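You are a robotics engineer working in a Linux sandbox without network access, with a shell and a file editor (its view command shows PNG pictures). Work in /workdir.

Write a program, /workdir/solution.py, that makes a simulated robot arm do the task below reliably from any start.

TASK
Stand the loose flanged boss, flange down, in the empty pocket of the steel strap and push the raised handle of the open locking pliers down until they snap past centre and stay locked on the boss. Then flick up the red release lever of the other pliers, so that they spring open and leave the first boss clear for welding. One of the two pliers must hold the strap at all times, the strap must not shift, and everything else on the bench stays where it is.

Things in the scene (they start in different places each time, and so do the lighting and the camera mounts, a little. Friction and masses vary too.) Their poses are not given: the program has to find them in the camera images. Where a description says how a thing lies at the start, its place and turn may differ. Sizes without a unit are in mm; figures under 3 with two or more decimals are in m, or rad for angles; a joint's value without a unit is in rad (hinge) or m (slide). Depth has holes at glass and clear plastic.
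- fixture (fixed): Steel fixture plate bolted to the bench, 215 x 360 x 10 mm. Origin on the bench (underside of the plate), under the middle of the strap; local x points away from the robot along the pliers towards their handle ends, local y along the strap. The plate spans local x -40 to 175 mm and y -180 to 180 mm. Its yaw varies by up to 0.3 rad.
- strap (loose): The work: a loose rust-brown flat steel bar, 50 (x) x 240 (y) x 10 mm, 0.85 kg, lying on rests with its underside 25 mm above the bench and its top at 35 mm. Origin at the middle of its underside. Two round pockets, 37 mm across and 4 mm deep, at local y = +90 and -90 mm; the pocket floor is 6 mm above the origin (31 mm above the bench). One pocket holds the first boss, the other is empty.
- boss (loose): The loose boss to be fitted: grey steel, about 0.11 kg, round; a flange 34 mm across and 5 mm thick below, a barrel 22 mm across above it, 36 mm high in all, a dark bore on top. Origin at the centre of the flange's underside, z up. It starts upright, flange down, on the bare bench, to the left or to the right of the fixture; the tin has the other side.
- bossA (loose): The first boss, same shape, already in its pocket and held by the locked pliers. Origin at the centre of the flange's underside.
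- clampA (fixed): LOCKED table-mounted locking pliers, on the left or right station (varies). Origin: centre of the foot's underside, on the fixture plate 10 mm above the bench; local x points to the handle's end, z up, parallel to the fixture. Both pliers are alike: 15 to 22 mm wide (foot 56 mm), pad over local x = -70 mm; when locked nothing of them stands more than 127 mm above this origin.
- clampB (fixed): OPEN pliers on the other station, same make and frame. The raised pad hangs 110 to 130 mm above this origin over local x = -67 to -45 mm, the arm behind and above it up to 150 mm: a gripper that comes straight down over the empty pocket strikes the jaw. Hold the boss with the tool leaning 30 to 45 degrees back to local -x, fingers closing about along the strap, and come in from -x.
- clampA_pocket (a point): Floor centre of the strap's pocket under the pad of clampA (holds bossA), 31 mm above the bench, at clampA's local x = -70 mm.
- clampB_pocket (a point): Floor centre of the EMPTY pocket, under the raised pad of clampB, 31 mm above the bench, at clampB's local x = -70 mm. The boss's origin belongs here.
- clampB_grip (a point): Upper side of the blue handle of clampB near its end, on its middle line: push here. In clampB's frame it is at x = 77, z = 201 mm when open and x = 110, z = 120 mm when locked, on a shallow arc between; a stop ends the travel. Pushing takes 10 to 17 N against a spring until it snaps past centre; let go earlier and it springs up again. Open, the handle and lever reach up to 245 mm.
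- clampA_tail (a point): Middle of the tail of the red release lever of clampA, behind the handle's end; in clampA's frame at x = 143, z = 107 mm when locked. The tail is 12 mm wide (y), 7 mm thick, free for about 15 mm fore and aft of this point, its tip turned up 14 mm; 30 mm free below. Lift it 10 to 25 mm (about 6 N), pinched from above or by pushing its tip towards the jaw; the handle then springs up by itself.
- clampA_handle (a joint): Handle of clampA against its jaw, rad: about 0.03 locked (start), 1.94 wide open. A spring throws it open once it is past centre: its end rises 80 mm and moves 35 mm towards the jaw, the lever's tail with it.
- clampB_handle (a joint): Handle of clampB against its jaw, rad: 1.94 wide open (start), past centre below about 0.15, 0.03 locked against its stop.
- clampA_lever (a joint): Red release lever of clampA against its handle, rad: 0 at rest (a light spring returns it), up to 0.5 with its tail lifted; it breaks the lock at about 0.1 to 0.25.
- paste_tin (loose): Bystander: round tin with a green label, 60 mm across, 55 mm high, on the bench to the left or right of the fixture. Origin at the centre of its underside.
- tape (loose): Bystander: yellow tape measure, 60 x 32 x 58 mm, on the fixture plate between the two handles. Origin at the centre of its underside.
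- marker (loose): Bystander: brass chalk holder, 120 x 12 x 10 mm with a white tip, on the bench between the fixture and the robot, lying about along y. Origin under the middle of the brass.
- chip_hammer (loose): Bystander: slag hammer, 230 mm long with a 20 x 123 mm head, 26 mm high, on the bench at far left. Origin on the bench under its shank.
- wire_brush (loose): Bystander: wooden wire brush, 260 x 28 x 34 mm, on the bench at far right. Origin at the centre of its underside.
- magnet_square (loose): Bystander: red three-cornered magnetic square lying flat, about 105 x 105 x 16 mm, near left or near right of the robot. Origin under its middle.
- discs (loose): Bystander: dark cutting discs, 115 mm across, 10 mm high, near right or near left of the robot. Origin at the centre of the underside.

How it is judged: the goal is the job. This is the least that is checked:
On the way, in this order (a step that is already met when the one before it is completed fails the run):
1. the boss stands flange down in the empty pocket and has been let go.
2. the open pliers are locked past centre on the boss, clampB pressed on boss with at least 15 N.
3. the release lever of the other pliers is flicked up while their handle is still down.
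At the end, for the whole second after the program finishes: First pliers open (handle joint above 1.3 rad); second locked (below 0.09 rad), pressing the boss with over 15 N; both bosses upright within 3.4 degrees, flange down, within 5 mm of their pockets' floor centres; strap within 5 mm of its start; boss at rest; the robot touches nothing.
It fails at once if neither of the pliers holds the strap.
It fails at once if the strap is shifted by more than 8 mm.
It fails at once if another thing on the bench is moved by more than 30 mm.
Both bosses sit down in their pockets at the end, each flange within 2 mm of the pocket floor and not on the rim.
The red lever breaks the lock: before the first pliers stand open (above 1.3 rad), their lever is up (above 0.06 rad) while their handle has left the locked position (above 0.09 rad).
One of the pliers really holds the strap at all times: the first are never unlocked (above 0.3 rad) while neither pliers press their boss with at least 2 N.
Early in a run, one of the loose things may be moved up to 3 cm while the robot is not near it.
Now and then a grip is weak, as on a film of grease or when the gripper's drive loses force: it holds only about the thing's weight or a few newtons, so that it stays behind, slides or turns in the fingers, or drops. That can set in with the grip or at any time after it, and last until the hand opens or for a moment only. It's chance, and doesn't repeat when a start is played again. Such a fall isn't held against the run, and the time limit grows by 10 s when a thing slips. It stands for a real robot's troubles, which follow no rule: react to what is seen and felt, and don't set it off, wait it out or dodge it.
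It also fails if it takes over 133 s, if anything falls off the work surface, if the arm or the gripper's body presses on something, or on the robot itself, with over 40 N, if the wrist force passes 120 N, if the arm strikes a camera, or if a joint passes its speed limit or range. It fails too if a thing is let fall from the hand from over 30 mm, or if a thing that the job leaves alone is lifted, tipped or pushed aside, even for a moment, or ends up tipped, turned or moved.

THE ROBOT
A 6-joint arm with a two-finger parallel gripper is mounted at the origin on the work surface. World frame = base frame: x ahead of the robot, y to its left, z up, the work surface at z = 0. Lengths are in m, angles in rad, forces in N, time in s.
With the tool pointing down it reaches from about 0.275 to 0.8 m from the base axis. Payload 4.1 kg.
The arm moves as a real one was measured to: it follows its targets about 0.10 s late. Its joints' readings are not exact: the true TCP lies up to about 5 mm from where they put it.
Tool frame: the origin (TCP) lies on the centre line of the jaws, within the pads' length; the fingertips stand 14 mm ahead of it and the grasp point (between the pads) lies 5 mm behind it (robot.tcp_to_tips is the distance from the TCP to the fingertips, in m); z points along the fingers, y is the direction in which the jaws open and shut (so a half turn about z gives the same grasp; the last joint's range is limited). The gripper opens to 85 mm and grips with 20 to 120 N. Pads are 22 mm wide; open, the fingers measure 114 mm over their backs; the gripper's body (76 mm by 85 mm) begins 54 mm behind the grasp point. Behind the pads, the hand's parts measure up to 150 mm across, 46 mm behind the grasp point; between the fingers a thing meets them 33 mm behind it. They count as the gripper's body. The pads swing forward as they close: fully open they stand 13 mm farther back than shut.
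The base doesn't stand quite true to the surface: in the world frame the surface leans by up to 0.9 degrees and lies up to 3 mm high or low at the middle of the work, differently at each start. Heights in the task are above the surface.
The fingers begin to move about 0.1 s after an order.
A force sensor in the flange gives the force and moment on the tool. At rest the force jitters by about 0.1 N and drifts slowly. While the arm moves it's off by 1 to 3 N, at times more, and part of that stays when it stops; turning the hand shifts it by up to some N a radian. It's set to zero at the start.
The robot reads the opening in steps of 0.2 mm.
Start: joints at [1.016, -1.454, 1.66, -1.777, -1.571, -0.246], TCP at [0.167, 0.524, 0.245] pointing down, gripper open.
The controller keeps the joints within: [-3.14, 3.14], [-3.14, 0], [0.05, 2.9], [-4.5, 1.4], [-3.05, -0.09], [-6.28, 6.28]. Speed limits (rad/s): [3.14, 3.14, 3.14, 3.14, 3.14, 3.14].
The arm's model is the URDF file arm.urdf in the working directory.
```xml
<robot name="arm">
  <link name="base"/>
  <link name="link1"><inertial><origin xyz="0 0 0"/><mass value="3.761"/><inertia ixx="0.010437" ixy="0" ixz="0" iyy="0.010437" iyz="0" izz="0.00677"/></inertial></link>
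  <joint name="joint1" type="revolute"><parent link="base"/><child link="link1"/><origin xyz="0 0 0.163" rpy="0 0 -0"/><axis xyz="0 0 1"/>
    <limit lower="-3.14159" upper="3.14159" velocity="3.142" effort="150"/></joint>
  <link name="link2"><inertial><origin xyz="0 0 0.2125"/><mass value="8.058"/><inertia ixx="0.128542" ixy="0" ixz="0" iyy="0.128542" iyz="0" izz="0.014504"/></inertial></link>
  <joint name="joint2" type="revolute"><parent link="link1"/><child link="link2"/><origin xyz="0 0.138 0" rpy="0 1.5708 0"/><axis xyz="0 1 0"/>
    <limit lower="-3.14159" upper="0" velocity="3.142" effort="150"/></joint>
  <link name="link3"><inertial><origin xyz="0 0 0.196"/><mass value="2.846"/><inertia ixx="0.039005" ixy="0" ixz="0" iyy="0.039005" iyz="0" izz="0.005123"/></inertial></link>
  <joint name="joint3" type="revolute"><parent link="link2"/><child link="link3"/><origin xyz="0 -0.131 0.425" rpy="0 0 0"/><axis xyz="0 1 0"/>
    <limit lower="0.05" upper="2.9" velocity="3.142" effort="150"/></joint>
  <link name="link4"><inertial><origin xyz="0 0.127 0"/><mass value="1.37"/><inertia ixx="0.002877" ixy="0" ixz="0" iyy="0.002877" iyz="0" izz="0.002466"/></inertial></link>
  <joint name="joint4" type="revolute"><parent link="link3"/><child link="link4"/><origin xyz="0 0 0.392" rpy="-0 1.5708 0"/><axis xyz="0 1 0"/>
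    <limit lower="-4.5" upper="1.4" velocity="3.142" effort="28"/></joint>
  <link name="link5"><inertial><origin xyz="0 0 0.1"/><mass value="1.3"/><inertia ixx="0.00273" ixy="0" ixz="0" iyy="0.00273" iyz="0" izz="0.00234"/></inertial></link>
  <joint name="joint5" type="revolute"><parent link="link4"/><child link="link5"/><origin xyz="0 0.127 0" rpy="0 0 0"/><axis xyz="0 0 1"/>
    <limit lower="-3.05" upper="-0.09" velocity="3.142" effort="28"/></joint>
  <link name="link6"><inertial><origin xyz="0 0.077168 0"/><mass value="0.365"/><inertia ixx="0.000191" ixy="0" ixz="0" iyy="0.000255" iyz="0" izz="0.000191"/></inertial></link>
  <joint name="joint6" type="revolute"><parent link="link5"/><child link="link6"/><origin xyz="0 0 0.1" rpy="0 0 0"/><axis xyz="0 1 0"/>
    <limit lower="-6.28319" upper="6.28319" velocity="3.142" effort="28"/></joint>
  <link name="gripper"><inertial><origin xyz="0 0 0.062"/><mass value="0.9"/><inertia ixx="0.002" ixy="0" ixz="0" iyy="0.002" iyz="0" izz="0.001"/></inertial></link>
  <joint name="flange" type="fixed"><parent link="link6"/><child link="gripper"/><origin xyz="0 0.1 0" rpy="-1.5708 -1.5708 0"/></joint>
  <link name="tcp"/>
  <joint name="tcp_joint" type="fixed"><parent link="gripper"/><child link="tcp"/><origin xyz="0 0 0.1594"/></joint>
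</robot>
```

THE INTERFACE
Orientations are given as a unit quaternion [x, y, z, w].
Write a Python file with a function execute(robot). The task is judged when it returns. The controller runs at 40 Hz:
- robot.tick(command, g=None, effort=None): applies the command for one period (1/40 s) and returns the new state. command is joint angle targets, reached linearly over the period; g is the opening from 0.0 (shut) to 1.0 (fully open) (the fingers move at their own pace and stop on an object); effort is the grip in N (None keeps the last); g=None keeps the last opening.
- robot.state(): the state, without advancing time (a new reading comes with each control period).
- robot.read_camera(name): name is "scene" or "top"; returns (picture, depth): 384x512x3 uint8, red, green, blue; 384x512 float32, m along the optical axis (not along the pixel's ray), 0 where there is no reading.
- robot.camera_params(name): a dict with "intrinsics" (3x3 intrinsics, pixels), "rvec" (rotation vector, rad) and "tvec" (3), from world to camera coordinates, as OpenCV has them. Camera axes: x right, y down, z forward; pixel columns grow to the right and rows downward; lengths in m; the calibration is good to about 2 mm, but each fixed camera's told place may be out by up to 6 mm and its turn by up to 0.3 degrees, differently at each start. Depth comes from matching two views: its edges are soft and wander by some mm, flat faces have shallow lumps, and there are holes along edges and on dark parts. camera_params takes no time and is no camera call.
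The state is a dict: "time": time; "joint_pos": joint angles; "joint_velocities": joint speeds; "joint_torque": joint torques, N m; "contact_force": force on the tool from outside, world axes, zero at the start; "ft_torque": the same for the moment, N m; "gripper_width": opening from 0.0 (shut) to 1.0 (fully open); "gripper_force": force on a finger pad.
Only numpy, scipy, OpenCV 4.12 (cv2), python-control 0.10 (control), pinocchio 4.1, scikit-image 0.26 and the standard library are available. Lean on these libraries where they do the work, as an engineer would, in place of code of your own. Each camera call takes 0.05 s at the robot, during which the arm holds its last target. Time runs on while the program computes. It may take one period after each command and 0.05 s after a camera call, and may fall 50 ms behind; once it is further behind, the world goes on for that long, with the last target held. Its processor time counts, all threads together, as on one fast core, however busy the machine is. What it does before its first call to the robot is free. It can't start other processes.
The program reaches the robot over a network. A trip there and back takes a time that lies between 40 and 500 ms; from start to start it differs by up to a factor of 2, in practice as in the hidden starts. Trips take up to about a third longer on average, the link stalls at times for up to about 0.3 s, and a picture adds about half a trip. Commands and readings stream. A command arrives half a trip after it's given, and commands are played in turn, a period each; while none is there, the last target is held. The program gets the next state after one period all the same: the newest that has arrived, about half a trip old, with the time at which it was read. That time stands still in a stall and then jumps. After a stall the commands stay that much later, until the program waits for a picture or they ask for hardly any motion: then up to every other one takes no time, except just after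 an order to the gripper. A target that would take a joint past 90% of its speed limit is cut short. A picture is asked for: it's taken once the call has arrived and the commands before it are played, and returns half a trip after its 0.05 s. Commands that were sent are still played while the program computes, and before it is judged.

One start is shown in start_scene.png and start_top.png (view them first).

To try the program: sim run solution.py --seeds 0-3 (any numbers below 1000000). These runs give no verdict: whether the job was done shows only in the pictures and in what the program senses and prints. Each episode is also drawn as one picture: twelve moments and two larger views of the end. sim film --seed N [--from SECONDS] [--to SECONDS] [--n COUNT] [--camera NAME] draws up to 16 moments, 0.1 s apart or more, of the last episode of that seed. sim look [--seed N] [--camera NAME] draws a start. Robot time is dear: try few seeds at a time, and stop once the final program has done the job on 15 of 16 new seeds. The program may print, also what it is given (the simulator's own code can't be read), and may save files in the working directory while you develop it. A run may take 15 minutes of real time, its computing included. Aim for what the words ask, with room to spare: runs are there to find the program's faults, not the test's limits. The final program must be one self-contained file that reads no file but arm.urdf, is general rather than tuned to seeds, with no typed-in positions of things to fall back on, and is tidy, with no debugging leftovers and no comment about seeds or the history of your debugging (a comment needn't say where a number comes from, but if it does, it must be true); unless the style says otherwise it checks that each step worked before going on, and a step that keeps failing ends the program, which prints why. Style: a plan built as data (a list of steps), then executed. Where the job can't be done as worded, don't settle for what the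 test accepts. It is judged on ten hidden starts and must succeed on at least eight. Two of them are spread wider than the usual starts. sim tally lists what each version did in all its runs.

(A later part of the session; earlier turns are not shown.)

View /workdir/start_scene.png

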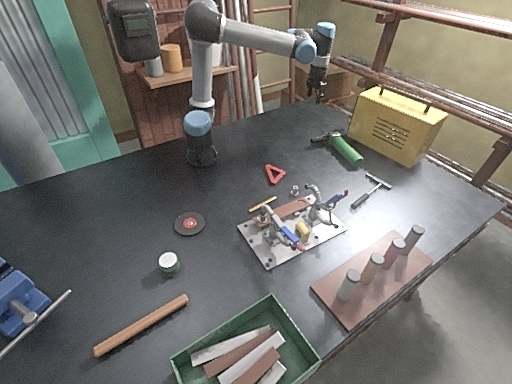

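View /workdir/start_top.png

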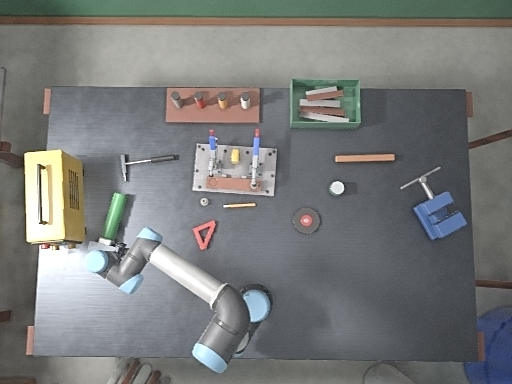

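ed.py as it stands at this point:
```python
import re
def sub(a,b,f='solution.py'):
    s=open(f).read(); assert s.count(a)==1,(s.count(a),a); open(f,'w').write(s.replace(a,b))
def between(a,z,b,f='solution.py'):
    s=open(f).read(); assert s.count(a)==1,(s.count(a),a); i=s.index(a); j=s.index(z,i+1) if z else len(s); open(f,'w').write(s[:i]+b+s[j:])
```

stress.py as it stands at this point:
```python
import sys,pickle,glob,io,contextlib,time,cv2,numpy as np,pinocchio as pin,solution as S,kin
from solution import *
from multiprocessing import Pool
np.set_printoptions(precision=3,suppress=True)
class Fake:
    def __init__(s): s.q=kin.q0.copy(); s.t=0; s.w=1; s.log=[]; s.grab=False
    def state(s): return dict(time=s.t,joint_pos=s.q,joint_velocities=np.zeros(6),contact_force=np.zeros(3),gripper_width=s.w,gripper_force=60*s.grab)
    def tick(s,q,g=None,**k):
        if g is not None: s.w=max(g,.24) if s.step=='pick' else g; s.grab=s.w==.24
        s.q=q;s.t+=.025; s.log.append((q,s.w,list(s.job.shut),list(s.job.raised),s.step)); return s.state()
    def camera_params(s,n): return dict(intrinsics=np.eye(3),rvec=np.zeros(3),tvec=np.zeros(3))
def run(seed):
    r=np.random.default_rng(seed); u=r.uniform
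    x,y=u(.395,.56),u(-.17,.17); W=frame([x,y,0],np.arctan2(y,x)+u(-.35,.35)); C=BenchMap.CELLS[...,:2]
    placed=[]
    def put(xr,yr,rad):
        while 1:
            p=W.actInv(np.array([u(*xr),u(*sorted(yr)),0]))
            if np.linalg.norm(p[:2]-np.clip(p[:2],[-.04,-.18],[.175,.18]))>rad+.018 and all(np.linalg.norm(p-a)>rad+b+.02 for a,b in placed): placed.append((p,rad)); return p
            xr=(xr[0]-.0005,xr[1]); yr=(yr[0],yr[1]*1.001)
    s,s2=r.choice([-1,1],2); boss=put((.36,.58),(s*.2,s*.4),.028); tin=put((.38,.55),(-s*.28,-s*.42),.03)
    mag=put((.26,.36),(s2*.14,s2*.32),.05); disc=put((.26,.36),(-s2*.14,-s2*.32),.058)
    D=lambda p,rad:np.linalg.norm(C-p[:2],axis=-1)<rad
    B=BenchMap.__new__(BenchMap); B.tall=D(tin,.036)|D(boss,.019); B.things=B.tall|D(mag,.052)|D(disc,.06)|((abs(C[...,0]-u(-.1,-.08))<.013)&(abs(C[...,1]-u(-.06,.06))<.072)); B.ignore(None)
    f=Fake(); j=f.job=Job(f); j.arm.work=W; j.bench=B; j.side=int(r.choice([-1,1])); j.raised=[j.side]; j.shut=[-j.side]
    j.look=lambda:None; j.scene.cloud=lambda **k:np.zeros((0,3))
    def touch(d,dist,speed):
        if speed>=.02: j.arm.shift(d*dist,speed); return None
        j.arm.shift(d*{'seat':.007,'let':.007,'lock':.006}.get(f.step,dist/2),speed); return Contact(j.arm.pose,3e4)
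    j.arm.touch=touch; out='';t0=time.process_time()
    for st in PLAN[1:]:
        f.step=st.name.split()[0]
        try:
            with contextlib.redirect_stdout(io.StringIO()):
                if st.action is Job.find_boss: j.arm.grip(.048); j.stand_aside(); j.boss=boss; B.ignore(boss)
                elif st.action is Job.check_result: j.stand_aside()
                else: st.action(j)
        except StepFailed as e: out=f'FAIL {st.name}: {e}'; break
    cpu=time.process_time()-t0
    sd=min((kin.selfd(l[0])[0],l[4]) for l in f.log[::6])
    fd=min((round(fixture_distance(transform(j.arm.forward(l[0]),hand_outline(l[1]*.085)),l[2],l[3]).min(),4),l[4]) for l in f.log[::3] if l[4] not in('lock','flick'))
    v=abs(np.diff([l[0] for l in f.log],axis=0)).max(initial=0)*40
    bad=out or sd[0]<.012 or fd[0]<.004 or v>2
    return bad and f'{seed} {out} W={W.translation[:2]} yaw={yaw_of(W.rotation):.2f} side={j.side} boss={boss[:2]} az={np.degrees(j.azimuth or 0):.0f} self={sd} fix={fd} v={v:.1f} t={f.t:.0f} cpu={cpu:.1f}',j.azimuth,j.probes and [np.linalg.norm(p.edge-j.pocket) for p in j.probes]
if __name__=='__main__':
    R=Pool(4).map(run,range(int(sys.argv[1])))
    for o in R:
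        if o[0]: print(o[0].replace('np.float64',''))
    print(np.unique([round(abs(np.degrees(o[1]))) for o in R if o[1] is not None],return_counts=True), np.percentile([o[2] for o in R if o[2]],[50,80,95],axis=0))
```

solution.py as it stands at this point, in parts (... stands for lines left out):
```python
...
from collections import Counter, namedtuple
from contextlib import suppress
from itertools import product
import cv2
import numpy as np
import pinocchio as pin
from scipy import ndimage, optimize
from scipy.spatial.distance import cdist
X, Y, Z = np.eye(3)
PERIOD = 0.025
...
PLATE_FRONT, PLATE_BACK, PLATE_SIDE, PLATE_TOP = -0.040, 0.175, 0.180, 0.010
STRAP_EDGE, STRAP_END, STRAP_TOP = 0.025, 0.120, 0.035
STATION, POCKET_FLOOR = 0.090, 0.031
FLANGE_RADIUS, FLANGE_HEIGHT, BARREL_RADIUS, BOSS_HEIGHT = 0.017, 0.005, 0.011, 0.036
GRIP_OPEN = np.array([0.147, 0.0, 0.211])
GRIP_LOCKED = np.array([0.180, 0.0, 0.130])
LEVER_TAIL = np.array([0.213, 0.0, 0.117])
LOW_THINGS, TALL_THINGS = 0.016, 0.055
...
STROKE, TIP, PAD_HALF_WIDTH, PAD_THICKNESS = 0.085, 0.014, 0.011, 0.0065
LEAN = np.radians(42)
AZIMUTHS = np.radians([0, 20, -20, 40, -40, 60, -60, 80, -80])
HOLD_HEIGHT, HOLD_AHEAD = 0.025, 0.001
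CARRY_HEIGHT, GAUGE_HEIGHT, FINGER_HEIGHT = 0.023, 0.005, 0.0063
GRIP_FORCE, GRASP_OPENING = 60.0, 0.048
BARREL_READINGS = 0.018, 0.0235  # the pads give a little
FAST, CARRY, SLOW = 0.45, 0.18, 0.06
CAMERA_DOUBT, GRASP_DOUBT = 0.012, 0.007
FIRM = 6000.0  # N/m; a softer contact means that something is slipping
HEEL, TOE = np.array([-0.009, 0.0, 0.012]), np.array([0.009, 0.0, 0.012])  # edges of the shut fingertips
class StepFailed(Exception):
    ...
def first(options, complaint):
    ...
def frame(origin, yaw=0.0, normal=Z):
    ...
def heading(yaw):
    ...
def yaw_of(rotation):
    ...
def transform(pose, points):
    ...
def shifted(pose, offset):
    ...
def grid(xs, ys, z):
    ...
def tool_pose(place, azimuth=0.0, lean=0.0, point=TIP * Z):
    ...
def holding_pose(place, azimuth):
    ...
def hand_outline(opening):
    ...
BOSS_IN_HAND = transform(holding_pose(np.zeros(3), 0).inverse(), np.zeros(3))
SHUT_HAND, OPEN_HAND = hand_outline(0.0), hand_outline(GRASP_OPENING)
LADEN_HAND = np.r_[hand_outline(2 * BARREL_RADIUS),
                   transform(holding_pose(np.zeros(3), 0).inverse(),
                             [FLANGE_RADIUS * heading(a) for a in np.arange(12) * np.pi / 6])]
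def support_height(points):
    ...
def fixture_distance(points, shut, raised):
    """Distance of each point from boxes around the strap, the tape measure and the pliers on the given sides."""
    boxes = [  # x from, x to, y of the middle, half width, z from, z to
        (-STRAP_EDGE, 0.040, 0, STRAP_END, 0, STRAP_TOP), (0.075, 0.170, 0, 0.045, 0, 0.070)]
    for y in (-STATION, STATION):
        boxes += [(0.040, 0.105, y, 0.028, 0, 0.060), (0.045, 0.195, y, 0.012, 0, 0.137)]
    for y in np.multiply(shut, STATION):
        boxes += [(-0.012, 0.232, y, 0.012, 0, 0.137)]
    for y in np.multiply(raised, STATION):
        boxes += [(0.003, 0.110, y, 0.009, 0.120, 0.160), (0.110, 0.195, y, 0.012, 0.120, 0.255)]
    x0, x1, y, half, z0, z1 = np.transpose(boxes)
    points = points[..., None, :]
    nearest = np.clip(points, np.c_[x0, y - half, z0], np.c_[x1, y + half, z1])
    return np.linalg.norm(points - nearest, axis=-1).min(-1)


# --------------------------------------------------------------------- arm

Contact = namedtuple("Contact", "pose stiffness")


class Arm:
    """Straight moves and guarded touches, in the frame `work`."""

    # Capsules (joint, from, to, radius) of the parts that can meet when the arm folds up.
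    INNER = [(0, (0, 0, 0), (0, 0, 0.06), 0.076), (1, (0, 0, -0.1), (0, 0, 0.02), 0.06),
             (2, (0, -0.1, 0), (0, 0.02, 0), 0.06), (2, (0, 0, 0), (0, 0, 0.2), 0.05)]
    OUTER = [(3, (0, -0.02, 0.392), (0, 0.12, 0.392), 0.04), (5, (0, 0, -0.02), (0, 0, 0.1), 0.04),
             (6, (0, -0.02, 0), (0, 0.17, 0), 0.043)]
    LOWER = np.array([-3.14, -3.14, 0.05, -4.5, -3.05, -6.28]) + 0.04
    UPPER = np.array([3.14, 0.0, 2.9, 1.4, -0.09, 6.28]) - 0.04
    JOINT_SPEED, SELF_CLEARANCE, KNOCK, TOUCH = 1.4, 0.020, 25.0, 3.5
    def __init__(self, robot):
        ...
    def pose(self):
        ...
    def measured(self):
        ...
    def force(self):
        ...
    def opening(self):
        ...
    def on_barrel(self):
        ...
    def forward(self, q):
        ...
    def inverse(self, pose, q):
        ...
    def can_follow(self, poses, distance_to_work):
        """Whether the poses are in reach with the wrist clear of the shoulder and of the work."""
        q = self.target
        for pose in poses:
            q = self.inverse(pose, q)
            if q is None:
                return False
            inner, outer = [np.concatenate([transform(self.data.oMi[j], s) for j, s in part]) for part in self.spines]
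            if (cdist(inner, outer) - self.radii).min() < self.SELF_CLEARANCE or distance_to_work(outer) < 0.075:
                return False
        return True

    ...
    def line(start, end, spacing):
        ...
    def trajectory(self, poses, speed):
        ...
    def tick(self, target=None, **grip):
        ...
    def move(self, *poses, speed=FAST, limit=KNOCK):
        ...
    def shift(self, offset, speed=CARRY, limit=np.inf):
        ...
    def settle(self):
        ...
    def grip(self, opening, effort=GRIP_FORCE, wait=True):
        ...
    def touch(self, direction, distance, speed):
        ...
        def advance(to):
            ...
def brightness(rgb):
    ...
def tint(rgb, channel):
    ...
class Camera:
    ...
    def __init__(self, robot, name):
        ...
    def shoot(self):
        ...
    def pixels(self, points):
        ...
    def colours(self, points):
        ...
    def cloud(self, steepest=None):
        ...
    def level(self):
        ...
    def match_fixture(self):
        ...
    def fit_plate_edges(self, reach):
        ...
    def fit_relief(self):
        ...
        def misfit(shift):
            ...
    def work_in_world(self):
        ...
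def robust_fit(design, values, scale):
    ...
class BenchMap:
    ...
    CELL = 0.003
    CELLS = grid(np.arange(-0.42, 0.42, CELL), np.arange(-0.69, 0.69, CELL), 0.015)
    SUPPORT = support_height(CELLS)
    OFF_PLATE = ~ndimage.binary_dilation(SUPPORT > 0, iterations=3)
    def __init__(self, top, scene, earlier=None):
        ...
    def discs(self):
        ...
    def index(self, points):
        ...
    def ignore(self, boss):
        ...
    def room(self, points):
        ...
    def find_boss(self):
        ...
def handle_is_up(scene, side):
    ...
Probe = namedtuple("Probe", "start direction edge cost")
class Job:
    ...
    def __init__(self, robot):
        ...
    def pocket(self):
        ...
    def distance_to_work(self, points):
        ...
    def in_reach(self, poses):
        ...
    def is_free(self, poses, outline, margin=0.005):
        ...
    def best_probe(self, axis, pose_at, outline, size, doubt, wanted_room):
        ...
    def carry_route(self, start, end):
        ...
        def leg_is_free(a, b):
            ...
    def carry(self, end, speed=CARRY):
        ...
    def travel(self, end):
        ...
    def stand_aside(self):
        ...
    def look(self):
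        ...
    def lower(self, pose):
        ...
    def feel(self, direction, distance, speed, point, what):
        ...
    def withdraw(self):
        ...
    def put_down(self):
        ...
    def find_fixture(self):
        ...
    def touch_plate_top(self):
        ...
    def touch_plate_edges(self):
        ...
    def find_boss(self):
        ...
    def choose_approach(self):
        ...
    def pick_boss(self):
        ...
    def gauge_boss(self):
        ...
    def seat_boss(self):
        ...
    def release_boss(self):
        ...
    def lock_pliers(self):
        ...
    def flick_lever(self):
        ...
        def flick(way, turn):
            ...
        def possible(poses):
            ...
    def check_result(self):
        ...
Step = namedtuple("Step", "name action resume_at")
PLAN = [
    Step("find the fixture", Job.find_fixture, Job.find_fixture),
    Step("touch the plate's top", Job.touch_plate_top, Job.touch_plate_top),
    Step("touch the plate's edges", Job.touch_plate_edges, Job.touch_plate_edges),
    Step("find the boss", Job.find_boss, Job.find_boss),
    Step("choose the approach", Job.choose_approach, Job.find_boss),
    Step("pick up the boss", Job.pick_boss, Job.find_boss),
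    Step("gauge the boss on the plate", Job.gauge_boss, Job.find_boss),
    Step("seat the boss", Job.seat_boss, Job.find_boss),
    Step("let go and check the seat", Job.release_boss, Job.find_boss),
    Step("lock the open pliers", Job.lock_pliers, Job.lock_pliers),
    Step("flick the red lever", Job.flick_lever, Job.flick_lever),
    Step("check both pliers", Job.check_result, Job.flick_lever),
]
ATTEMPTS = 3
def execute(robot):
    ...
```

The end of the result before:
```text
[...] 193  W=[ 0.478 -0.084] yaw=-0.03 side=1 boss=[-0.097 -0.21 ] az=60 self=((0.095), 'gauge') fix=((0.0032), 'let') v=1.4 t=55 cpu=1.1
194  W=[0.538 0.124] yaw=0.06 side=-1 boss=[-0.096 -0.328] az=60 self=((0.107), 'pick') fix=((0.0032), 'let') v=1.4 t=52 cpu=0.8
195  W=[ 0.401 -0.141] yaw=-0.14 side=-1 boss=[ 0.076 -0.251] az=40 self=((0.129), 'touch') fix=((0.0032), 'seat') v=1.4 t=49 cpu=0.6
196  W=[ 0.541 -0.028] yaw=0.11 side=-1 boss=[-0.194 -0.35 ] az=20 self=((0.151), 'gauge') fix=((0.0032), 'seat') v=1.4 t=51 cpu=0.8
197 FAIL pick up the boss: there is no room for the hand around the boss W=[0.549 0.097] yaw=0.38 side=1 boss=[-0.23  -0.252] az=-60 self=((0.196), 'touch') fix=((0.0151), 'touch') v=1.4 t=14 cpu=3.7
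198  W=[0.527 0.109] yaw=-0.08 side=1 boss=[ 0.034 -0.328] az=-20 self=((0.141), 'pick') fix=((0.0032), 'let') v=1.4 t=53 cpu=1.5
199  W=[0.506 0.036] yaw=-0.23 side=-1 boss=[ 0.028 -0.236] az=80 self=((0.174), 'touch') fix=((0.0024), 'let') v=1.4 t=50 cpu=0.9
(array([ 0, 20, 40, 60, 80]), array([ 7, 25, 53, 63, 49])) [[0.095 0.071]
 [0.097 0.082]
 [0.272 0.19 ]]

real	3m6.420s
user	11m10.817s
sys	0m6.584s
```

```bash
cd /workdir; python - <<'E'
from ed import *
sub('''self.SELF_CLEARANCE or distance_to_work(outer) < 0.075:''','''self.SELF_CLEARANCE \\
                    or distance_to_work(transform(self.work.inverse(), outer)) < 0.075:''')
sub('fd[0]<.004','fd[0]<.002','stress.py')
E
time OMP_NUM_THREADS=1 python stress.py 240 | cut -c1-175 | tail -50
```

```text
190 FAIL choose the approach: there is no room to bring the boss to the plate and the pocket W=[ 0.483 -0.142] yaw=0.06 side=1 boss=[-0.001 -0.235] az=0 self=((0.102), 'touch'
191 FAIL choose the approach: there is no room to bring the boss to the plate and the pocket W=[0.555 0.1  ] yaw=-0.10 side=1 boss=[-0.028 -0.367] az=0 self=((0.226), 'find') 
192 FAIL choose the approach: there is no room to bring the boss to the plate and the pocket W=[0.504 0.036] yaw=-0.27 side=1 boss=[-0.013  0.302] az=0 self=((0.224), 'find') 
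193 FAIL choose the approach: there is no room to bring the boss to the plate and the pocket W=[ 0.478 -0.084] yaw=-0.03 side=1 boss=[-0.097 -0.21 ] az=0 self=((0.131), 'touch
194 FAIL choose the approach: there is no room to bring the boss to the plate and the pocket W=[0.538 0.124] yaw=0.06 side=-1 boss=[-0.096 -0.328] az=0 self=((0.161), 'touch')
195 FAIL choose the approach: there is no room to bring the boss to the plate and the pocket W=[ 0.401 -0.141] yaw=-0.14 side=-1 boss=[ 0.076 -0.251] az=0 self=((0.129), 'touc
196 FAIL choose the approach: there is no room to bring the boss to the plate and the pocket W=[ 0.541 -0.028] yaw=0.11 side=-1 boss=[-0.194 -0.35 ] az=0 self=((0.183), 'touch
197 FAIL choose the approach: there is no room to bring the boss to the plate and the pocket W=[0.549 0.097] yaw=0.38 side=1 boss=[-0.23  -0.252] az=0 self=((0.196), 'touch') 
198 FAIL choose the approach: there is no room to bring the boss to the plate and the pocket W=[0.527 0.109] yaw=-0.08 side=1 boss=[ 0.034 -0.328] az=0 self=((0.226), 'find') 
199 FAIL choose the approach: there is no room to bring the boss to the plate and the pocket W=[0.506 0.036] yaw=-0.23 side=-1 boss=[ 0.028 -0.236] az=0 self=((0.099), 'touch'
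200 FAIL choose the approach: there is no room to bring the boss to the plate and the pocket W=[0.502 0.056] yaw=-0.22 side=1 boss=[-0.07   0.245] az=0 self=((0.223), 'find') 
201 FAIL choose the approach: there is no room to bring the boss to the plate and the pocket W=[0.558 0.012] yaw=0.01 side=1 boss=[-0.044  0.292] az=0 self=((0.211), 'touch') 
202 FAIL choose the approach: there is no room to bring the boss to the plate and the pocket W=[ 0.452 -0.019] yaw=0.18 side=-1 boss=[-0.078 -0.284] az=0 self=((0.163), 'touch
203 FAIL choose the approach: there is no room to bring the boss to the plate and the pocket W=[ 0.524 -0.053] yaw=-0.39 side=-1 boss=[ 0.073 -0.251] az=0 self=((0.118), 'touc
204 FAIL choose the approach: there is no room to bring the boss to the plate and the pocket W=[0.484 0.106] yaw=0.30 side=1 boss=[0.045 0.261] az=0 self=((0.15), 'touch') fix
205 FAIL choose the approach: there is no room to bring the boss to the plate and the pocket W=[ 0.545 -0.092] yaw=0.06 side=1 boss=[-0.074  0.324] az=0 self=((0.165), 'touch'
206 FAIL choose the approach: there is no room to bring the boss to the plate and the pocket W=[ 0.537 -0.038] yaw=0.28 side=-1 boss=[-0.075 -0.333] az=0 self=((0.195), 'touch
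207 FAIL choose the approach: there is no room to bring the boss to the plate and the pocket W=[ 0.441 -0.002] yaw=0.26 side=1 boss=[0.172 0.262] az=0 self=((0.063), 'touch') 
208 FAIL choose the approach: there is no room to bring the boss to the plate and the pocket W=[0.552 0.062] yaw=-0.09 side=1 boss=[ 0.04  -0.301] az=0 self=((0.226), 'find') 
209 FAIL choose the approach: there is no room to bring the boss to the plate and the pocket W=[0.442 0.029] yaw=0.19 side=1 boss=[0.011 0.324] az=0 self=((0.1), 'touch') fix=
210 FAIL choose the approach: there is no room to bring the boss to the plate and the pocket W=[0.514 0.062] yaw=0.06 side=1 boss=[-0.135  0.26 ] az=0 self=((0.193), 'touch') 
211 FAIL choose the approach: there is no room to bring the boss to the plate and the pocket W=[ 0.469 -0.042] yaw=-0.29 side=1 boss=[-0.162  0.411] az=0 self=((0.186), 'touch
212 FAIL choose the approach: there is no room to bring the boss to the plate and the pocket W=[ 0.489 -0.07 ] yaw=-0.15 side=1 boss=[-0.044 -0.313] az=0 self=((0.168), 'touch
213 FAIL choose the approach: there is no room to bring the boss to the plate and the pocket W=[0.502 0.07 ] yaw=0.07 side=-1 boss=[-0.077 -0.298] az=0 self=((0.144), 'touch')
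214 FAIL choose the approach: there is no room to bring the boss to the plate and the pocket W=[ 0.411 -0.027] yaw=-0.38 side=1 boss=[ 0.287 -0.283] az=0 self=((0.166), 'touch
215 FAIL choose the approach: there is no room to bring the boss to the plate and the pocket W=[ 0.545 -0.154] yaw=0.07 side=-1 boss=[-0.044  0.374] az=0 self=((0.153), 'touch
216 FAIL choose the approach: there is no room to bring the boss to the plate and the pocket W=[0.547 0.078] yaw=0.04 side=-1 boss=[-0.05  -0.283] az=0 self=((0.173), 'touch')
217 FAIL choose the approach: there is no room to bring the boss to the plate and the pocket W=[0.537 0.077] yaw=0.30 side=-1 boss=[-0.006  0.321] az=0 self=((0.2), 'touch') f
218 FAIL choose the approach: there is no room to bring the boss to the plate and the pocket W=[0.557 0.033] yaw=0.27 side=-1 boss=[-0.098  0.254] az=0 self=((0.201), 'touch')
219 FAIL choose the approach: there is no room to bring the boss to the plate and the pocket W=[ 0.509 -0.07 ] yaw=0.08 side=-1 boss=[-0.112 -0.158] az=0 self=((0.175), 'touch
220 FAIL choose the approach: there is no room to bring the boss to the plate and the pocket W=[ 0.542 -0.109] yaw=0.08 side=-1 boss=[-0.072  0.468] az=0 self=((0.182), 'touch
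221 FAIL choose the approach: there is no room to bring the boss to the plate and the pocket W=[ 0.47  -0.081] yaw=0.11 side=-1 boss=[-0.075 -0.273] az=0 self=((0.17), 'touch'
222 FAIL choose the approach: there is no room to bring the boss to the plate and the pocket W=[0.457 0.069] yaw=0.31 side=1 boss=[0.081 0.239] az=0 self=((0.11), 'touch') fix
223 FAIL choose the approach: there is no room to bring the boss to the plate and the pocket W=[ 0.541 -0.031] yaw=0.07 side=-1 boss=[-0.01   0.273] az=0 self=((0.18), 'touch'
224 FAIL choose the approach: there is no room to bring the boss to the plate and the pocket W=[ 0.484 -0.084] yaw=-0.09 side=-1 boss=[-0.022 -0.283] az=0 self=((0.158), 'touc
225 FAIL choose the approach: there is no room to bring the boss to the plate and the pocket W=[ 0.494 -0.023] yaw=0.30 side=-1 boss=[-0.114 -0.207] az=0 self=((0.188), 'touch
226 FAIL choose the approach: there is no room to bring the boss to the plate and the pocket W=[0.506 0.069] yaw=0.45 side=1 boss=[0.057 0.247] az=0 self=((0.114), 'touch') fi
227 FAIL choose the approach: there is no room to bring the boss to the plate and the pocket W=[ 0.477 -0.003] yaw=-0.24 side=1 boss=[0.005 0.282] az=0 self=((0.195), 'touch')
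228 FAIL choose the approach: there is no room to bring the boss to the plate and the pocket W=[ 0.504 -0.017] yaw=-0.03 side=1 boss=[ 0.031 -0.319] az=0 self=((0.173), 'touch
229 FAIL choose the approach: there is no room to bring the boss to the plate and the pocket W=[0.54  0.142] yaw=-0.09 side=-1 boss=[-0.002 -0.465] az=0 self=((0.136), 'touch'
230 FAIL choose the approach: there is no room to bring the boss to the plate and the pocket W=[0.396 0.005] yaw=0.30 side=1 boss=[ 0.105 -0.269] az=0 self=((0.065), 'touch') 
231 FAIL choose the approach: there is no room to bring the boss to the plate and the pocket W=[0.485 0.126] yaw=0.01 side=1 boss=[-0.009 -0.441] az=0 self=((0.104), 'touch') 
232 FAIL choose the approach: there is no room to bring the boss to the plate and the pocket W=[0.491 0.057] yaw=0.15 side=-1 boss=[-0.026  0.309] az=0 self=((0.154), 'touch')
233 FAIL choose the approach: there is no room to bring the boss to the plate and the pocket W=[0.411 0.027] yaw=-0.21 side=-1 boss=[-0.083  0.309] az=0 self=((0.068), 'touch'
234 FAIL choose the approach: there is no room to bring the boss to the plate and the pocket W=[ 0.527 -0.017] yaw=-0.18 side=1 boss=[-0.123  0.352] az=0 self=((0.214), 'touch
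235 FAIL choose the approach: there is no room to bring the boss to the plate and the pocket W=[ 0.477 -0.146] yaw=-0.60 side=-1 boss=[-0.17   0.388] az=0 self=((0.09), 'touch
236 FAIL choose the approach: there is no room to bring the boss to the plate and the pocket W=[ 0.532 -0.063] yaw=0.18 side=-1 boss=[-0.015  0.391] az=0 self=((0.186), 'touch
237 FAIL choose the approach: there is no room to bring the boss to the plate and the pocket W=[ 0.474 -0.141] yaw=-0.49 side=1 boss=[ 0.009 -0.236] az=0 self=((0.202), 'touch
238 FAIL choose the approach: there is no room to bring the boss to the plate and the pocket W=[0.463 0.12 ] yaw=0.57 side=-1 boss=[0.224 0.133] az=0 self=((0.197), 'touch') f
239 FAIL choose the approach: there is no room to bring the boss to the plate and the pocket W=[ 0.398 -0.087] yaw=-0.07 side=1 boss=[0.136 0.347] az=0 self=((0.065), 'touch')
Traceback (most recent call last):
  File "/workdir/stress.py", line 49, in <module>
    print(np.unique([round(abs(np.degrees(o[1]))) for o in R if o[1] is not None],return_counts=True), np.percentile([o[2] for o in R if o[2]],[50,80,95],axis=0))
                                                                                                       ~~~~~~~~~~~~~^^^^^^^^^^^^^^^^^^^^^^^^^^^^^^^^^^^^^^^^^^^^^
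IndexError: index -1 is out of bounds for axis 0 with size 0

real	0m55.671s
user	3m13.816s
sys	0m4.328s
```

```bash
cd /workdir; python - <<'E'
from ed import *
sub('(0, 0.17, 0), 0.043','(0, 0.11, 0), 0.043')
E
time OMP_NUM_THREADS=1 python stress.py 240 > st.txt; wc -l st.txt; cut -c1-190 st.txt| tail -32
```

```text
29 st.txt
0 FAIL check both pliers: there is no free way for the hand W=[ 0.5   -0.078] yaw=-0.48 side=-1 boss=[ 0.183 -0.269] az=-20 self=((0.043), 'gauge') fix=((0.0032), 'let') v=1.4 t=49 cpu=1.2
7 FAIL check both pliers: there is no free way for the hand W=[0.498 0.135] yaw=0.46 side=1 boss=[0.041 0.247] az=0 self=((0.037), 'pick') fix=((0.0032), 'let') v=1.4 t=53 cpu=1.3
26 FAIL check both pliers: there is no free way for the hand W=[ 0.476 -0.09 ] yaw=-0.49 side=-1 boss=[ 0.151 -0.233] az=-20 self=((0.032), 'gauge') fix=((0.0032), 'let') v=1.4 t=48 cpu=0.9
27 FAIL check both pliers: there is no free way for the hand W=[ 0.51  -0.063] yaw=-0.39 side=-1 boss=[-0.109  0.411] az=0 self=((0.032), 'gauge') fix=((0.0032), 'seat') v=1.4 t=52 cpu=1.1
50 FAIL check both pliers: there is no free way for the hand W=[0.525 0.113] yaw=0.25 side=1 boss=[-0.203 -0.345] az=0 self=((0.085), 'gauge') fix=((0.0032), 'let') v=1.4 t=52 cpu=1.2
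61 FAIL check both pliers: there is no free way for the hand W=[0.457 0.092] yaw=0.32 side=1 boss=[0.095 0.292] az=-20 self=((0.04), 'gauge') fix=((0.0032), 'seat') v=1.4 t=46 cpu=0.8
65 FAIL gauge the boss on the plate: there is no free way for the boss W=[0.403 0.006] yaw=-0.07 side=1 boss=[0.141 0.324] az=60 self=((0.059), 'gauge') fix=((0.0101), 'touch') v=1.4 t=25 cp
68 FAIL check both pliers: there is no free way for the hand W=[0.475 0.118] yaw=0.37 side=1 boss=[0.008 0.246] az=0 self=((0.039), 'gauge') fix=((0.0032), 'seat') v=1.4 t=48 cpu=1.0
75 FAIL gauge the boss on the plate: there is no free way for the boss W=[ 0.43  -0.118] yaw=-0.15 side=1 boss=[ 0.162 -0.259] az=60 self=((0.048), 'gauge') fix=((0.0133), 'gauge') v=1.4 t=2
92 FAIL check both pliers: there is no free way for the hand W=[ 0.494 -0.144] yaw=-0.39 side=-1 boss=[-0.021 -0.285] az=0 self=((0.044), 'gauge') fix=((0.0032), 'let') v=1.4 t=47 cpu=1.1
109 FAIL pick up the boss: there is no room for the hand around the boss W=[0.485 0.116] yaw=0.41 side=1 boss=[-0.184 -0.44 ] az=-20 self=((0.182), 'touch') fix=((0.0101), 'touch') v=1.4 t=1
113 FAIL pick up the boss: there is no room for the hand around the boss W=[ 0.407 -0.119] yaw=-0.53 side=1 boss=[ 0.247 -0.141] az=0 self=((0.163), 'touch') fix=((0.0151), 'touch') v=1.4 t=
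114 FAIL check both pliers: there is no free way for the hand W=[ 0.515 -0.122] yaw=-0.28 side=-1 boss=[ 0.11  -0.236] az=-20 self=((0.086), 'gauge') fix=((0.0032), 'let') v=1.4 t=47 cpu=1.0
116 FAIL pick up the boss: there is no room for the hand around the boss W=[0.423 0.128] yaw=0.61 side=-1 boss=[0.27 0.13] az=0 self=((0.176), 'touch') fix=((0.0151), 'touch') v=1.4 t=15 cpu
117 FAIL pick up the boss: there is no room for the hand around the boss W=[ 0.539 -0.116] yaw=-0.14 side=-1 boss=[-0.118  0.364] az=20 self=((0.188), 'touch') fix=((0.0113), 'touch') v=1.4 
118 FAIL check both pliers: there is no free way for the hand W=[0.549 0.149] yaw=0.11 side=1 boss=[-0.015  0.24 ] az=0 self=((0.159), 'gauge') fix=((0.0032), 'let') v=1.4 t=47 cpu=1.0
122 FAIL check both pliers: there is no free way for the hand W=[ 0.531 -0.11 ] yaw=-0.29 side=-1 boss=[ 0.077 -0.264] az=0 self=((0.079), 'gauge') fix=((0.0032), 'seat') v=1.4 t=47 cpu=1.0
136 FAIL pick up the boss: there is no room for the hand around the boss W=[ 0.416 -0.146] yaw=-0.61 side=-1 boss=[ 0.245 -0.087] az=40 self=((0.041), 'touch') fix=((0.0174), 'touch') v=1.4 
145 FAIL pick up the boss: there is no room for the hand around the boss W=[ 0.494 -0.079] yaw=0.10 side=-1 boss=[0.101 0.407] az=0 self=((0.117), 'touch') fix=((0.01), 'touch') v=1.4 t=16 c
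150 FAIL gauge the boss on the plate: there is no free way for the boss W=[0.396 0.146] yaw=0.55 side=1 boss=[-0.112 -0.401] az=60 self=((0.041), 'gauge') fix=((0.01), 'touch') v=1.4 t=27 cp
156 FAIL pick up the boss: there is no room for the hand around the boss W=[ 0.418 -0.168] yaw=-0.67 side=-1 boss=[ 0.232 -0.045] az=-40 self=((0.047), 'touch') fix=((0.0173), 'touch') v=1.4
204 FAIL check both pliers: there is no free way for the hand W=[0.484 0.106] yaw=0.30 side=1 boss=[0.045 0.261] az=0 self=((0.036), 'gauge') fix=((0.0032), 'let') v=1.4 t=46 cpu=0.6
215 FAIL pick up the boss: there is no room for the hand around the boss W=[ 0.545 -0.154] yaw=0.07 side=-1 boss=[-0.044  0.374] az=-20 self=((0.153), 'touch') fix=((0.0101), 'touch') v=1.4 
230 FAIL pick up the boss: there is no room for the hand around the boss W=[0.396 0.005] yaw=0.30 side=1 boss=[ 0.105 -0.269] az=-60 self=((0.065), 'touch') fix=((0.0101), 'touch') v=1.4 t=1
235 FAIL check both pliers: there is no free way for the hand W=[ 0.477 -0.146] yaw=-0.60 side=-1 boss=[-0.17   0.388] az=-20 self=((0.036), 'gauge') fix=((0.0032), 'let') v=1.4 t=52 cpu=1.4
238 FAIL pick up the boss: there is no room for the hand around the boss W=[0.463 0.12 ] yaw=0.57 side=-1 boss=[0.224 0.133] az=0 self=((0.197), 'touch') fix=((0.0151), 'touch') v=1.4 t=15 c
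(array([ 0, 20, 40, 60]), array([159,  45,  31,   5])) [[0.095 0.061]
 [0.095 0.082]
 [0.111 0.086]]

real	2m49.930s
user	9m24.732s
sys	0m8.136s
```

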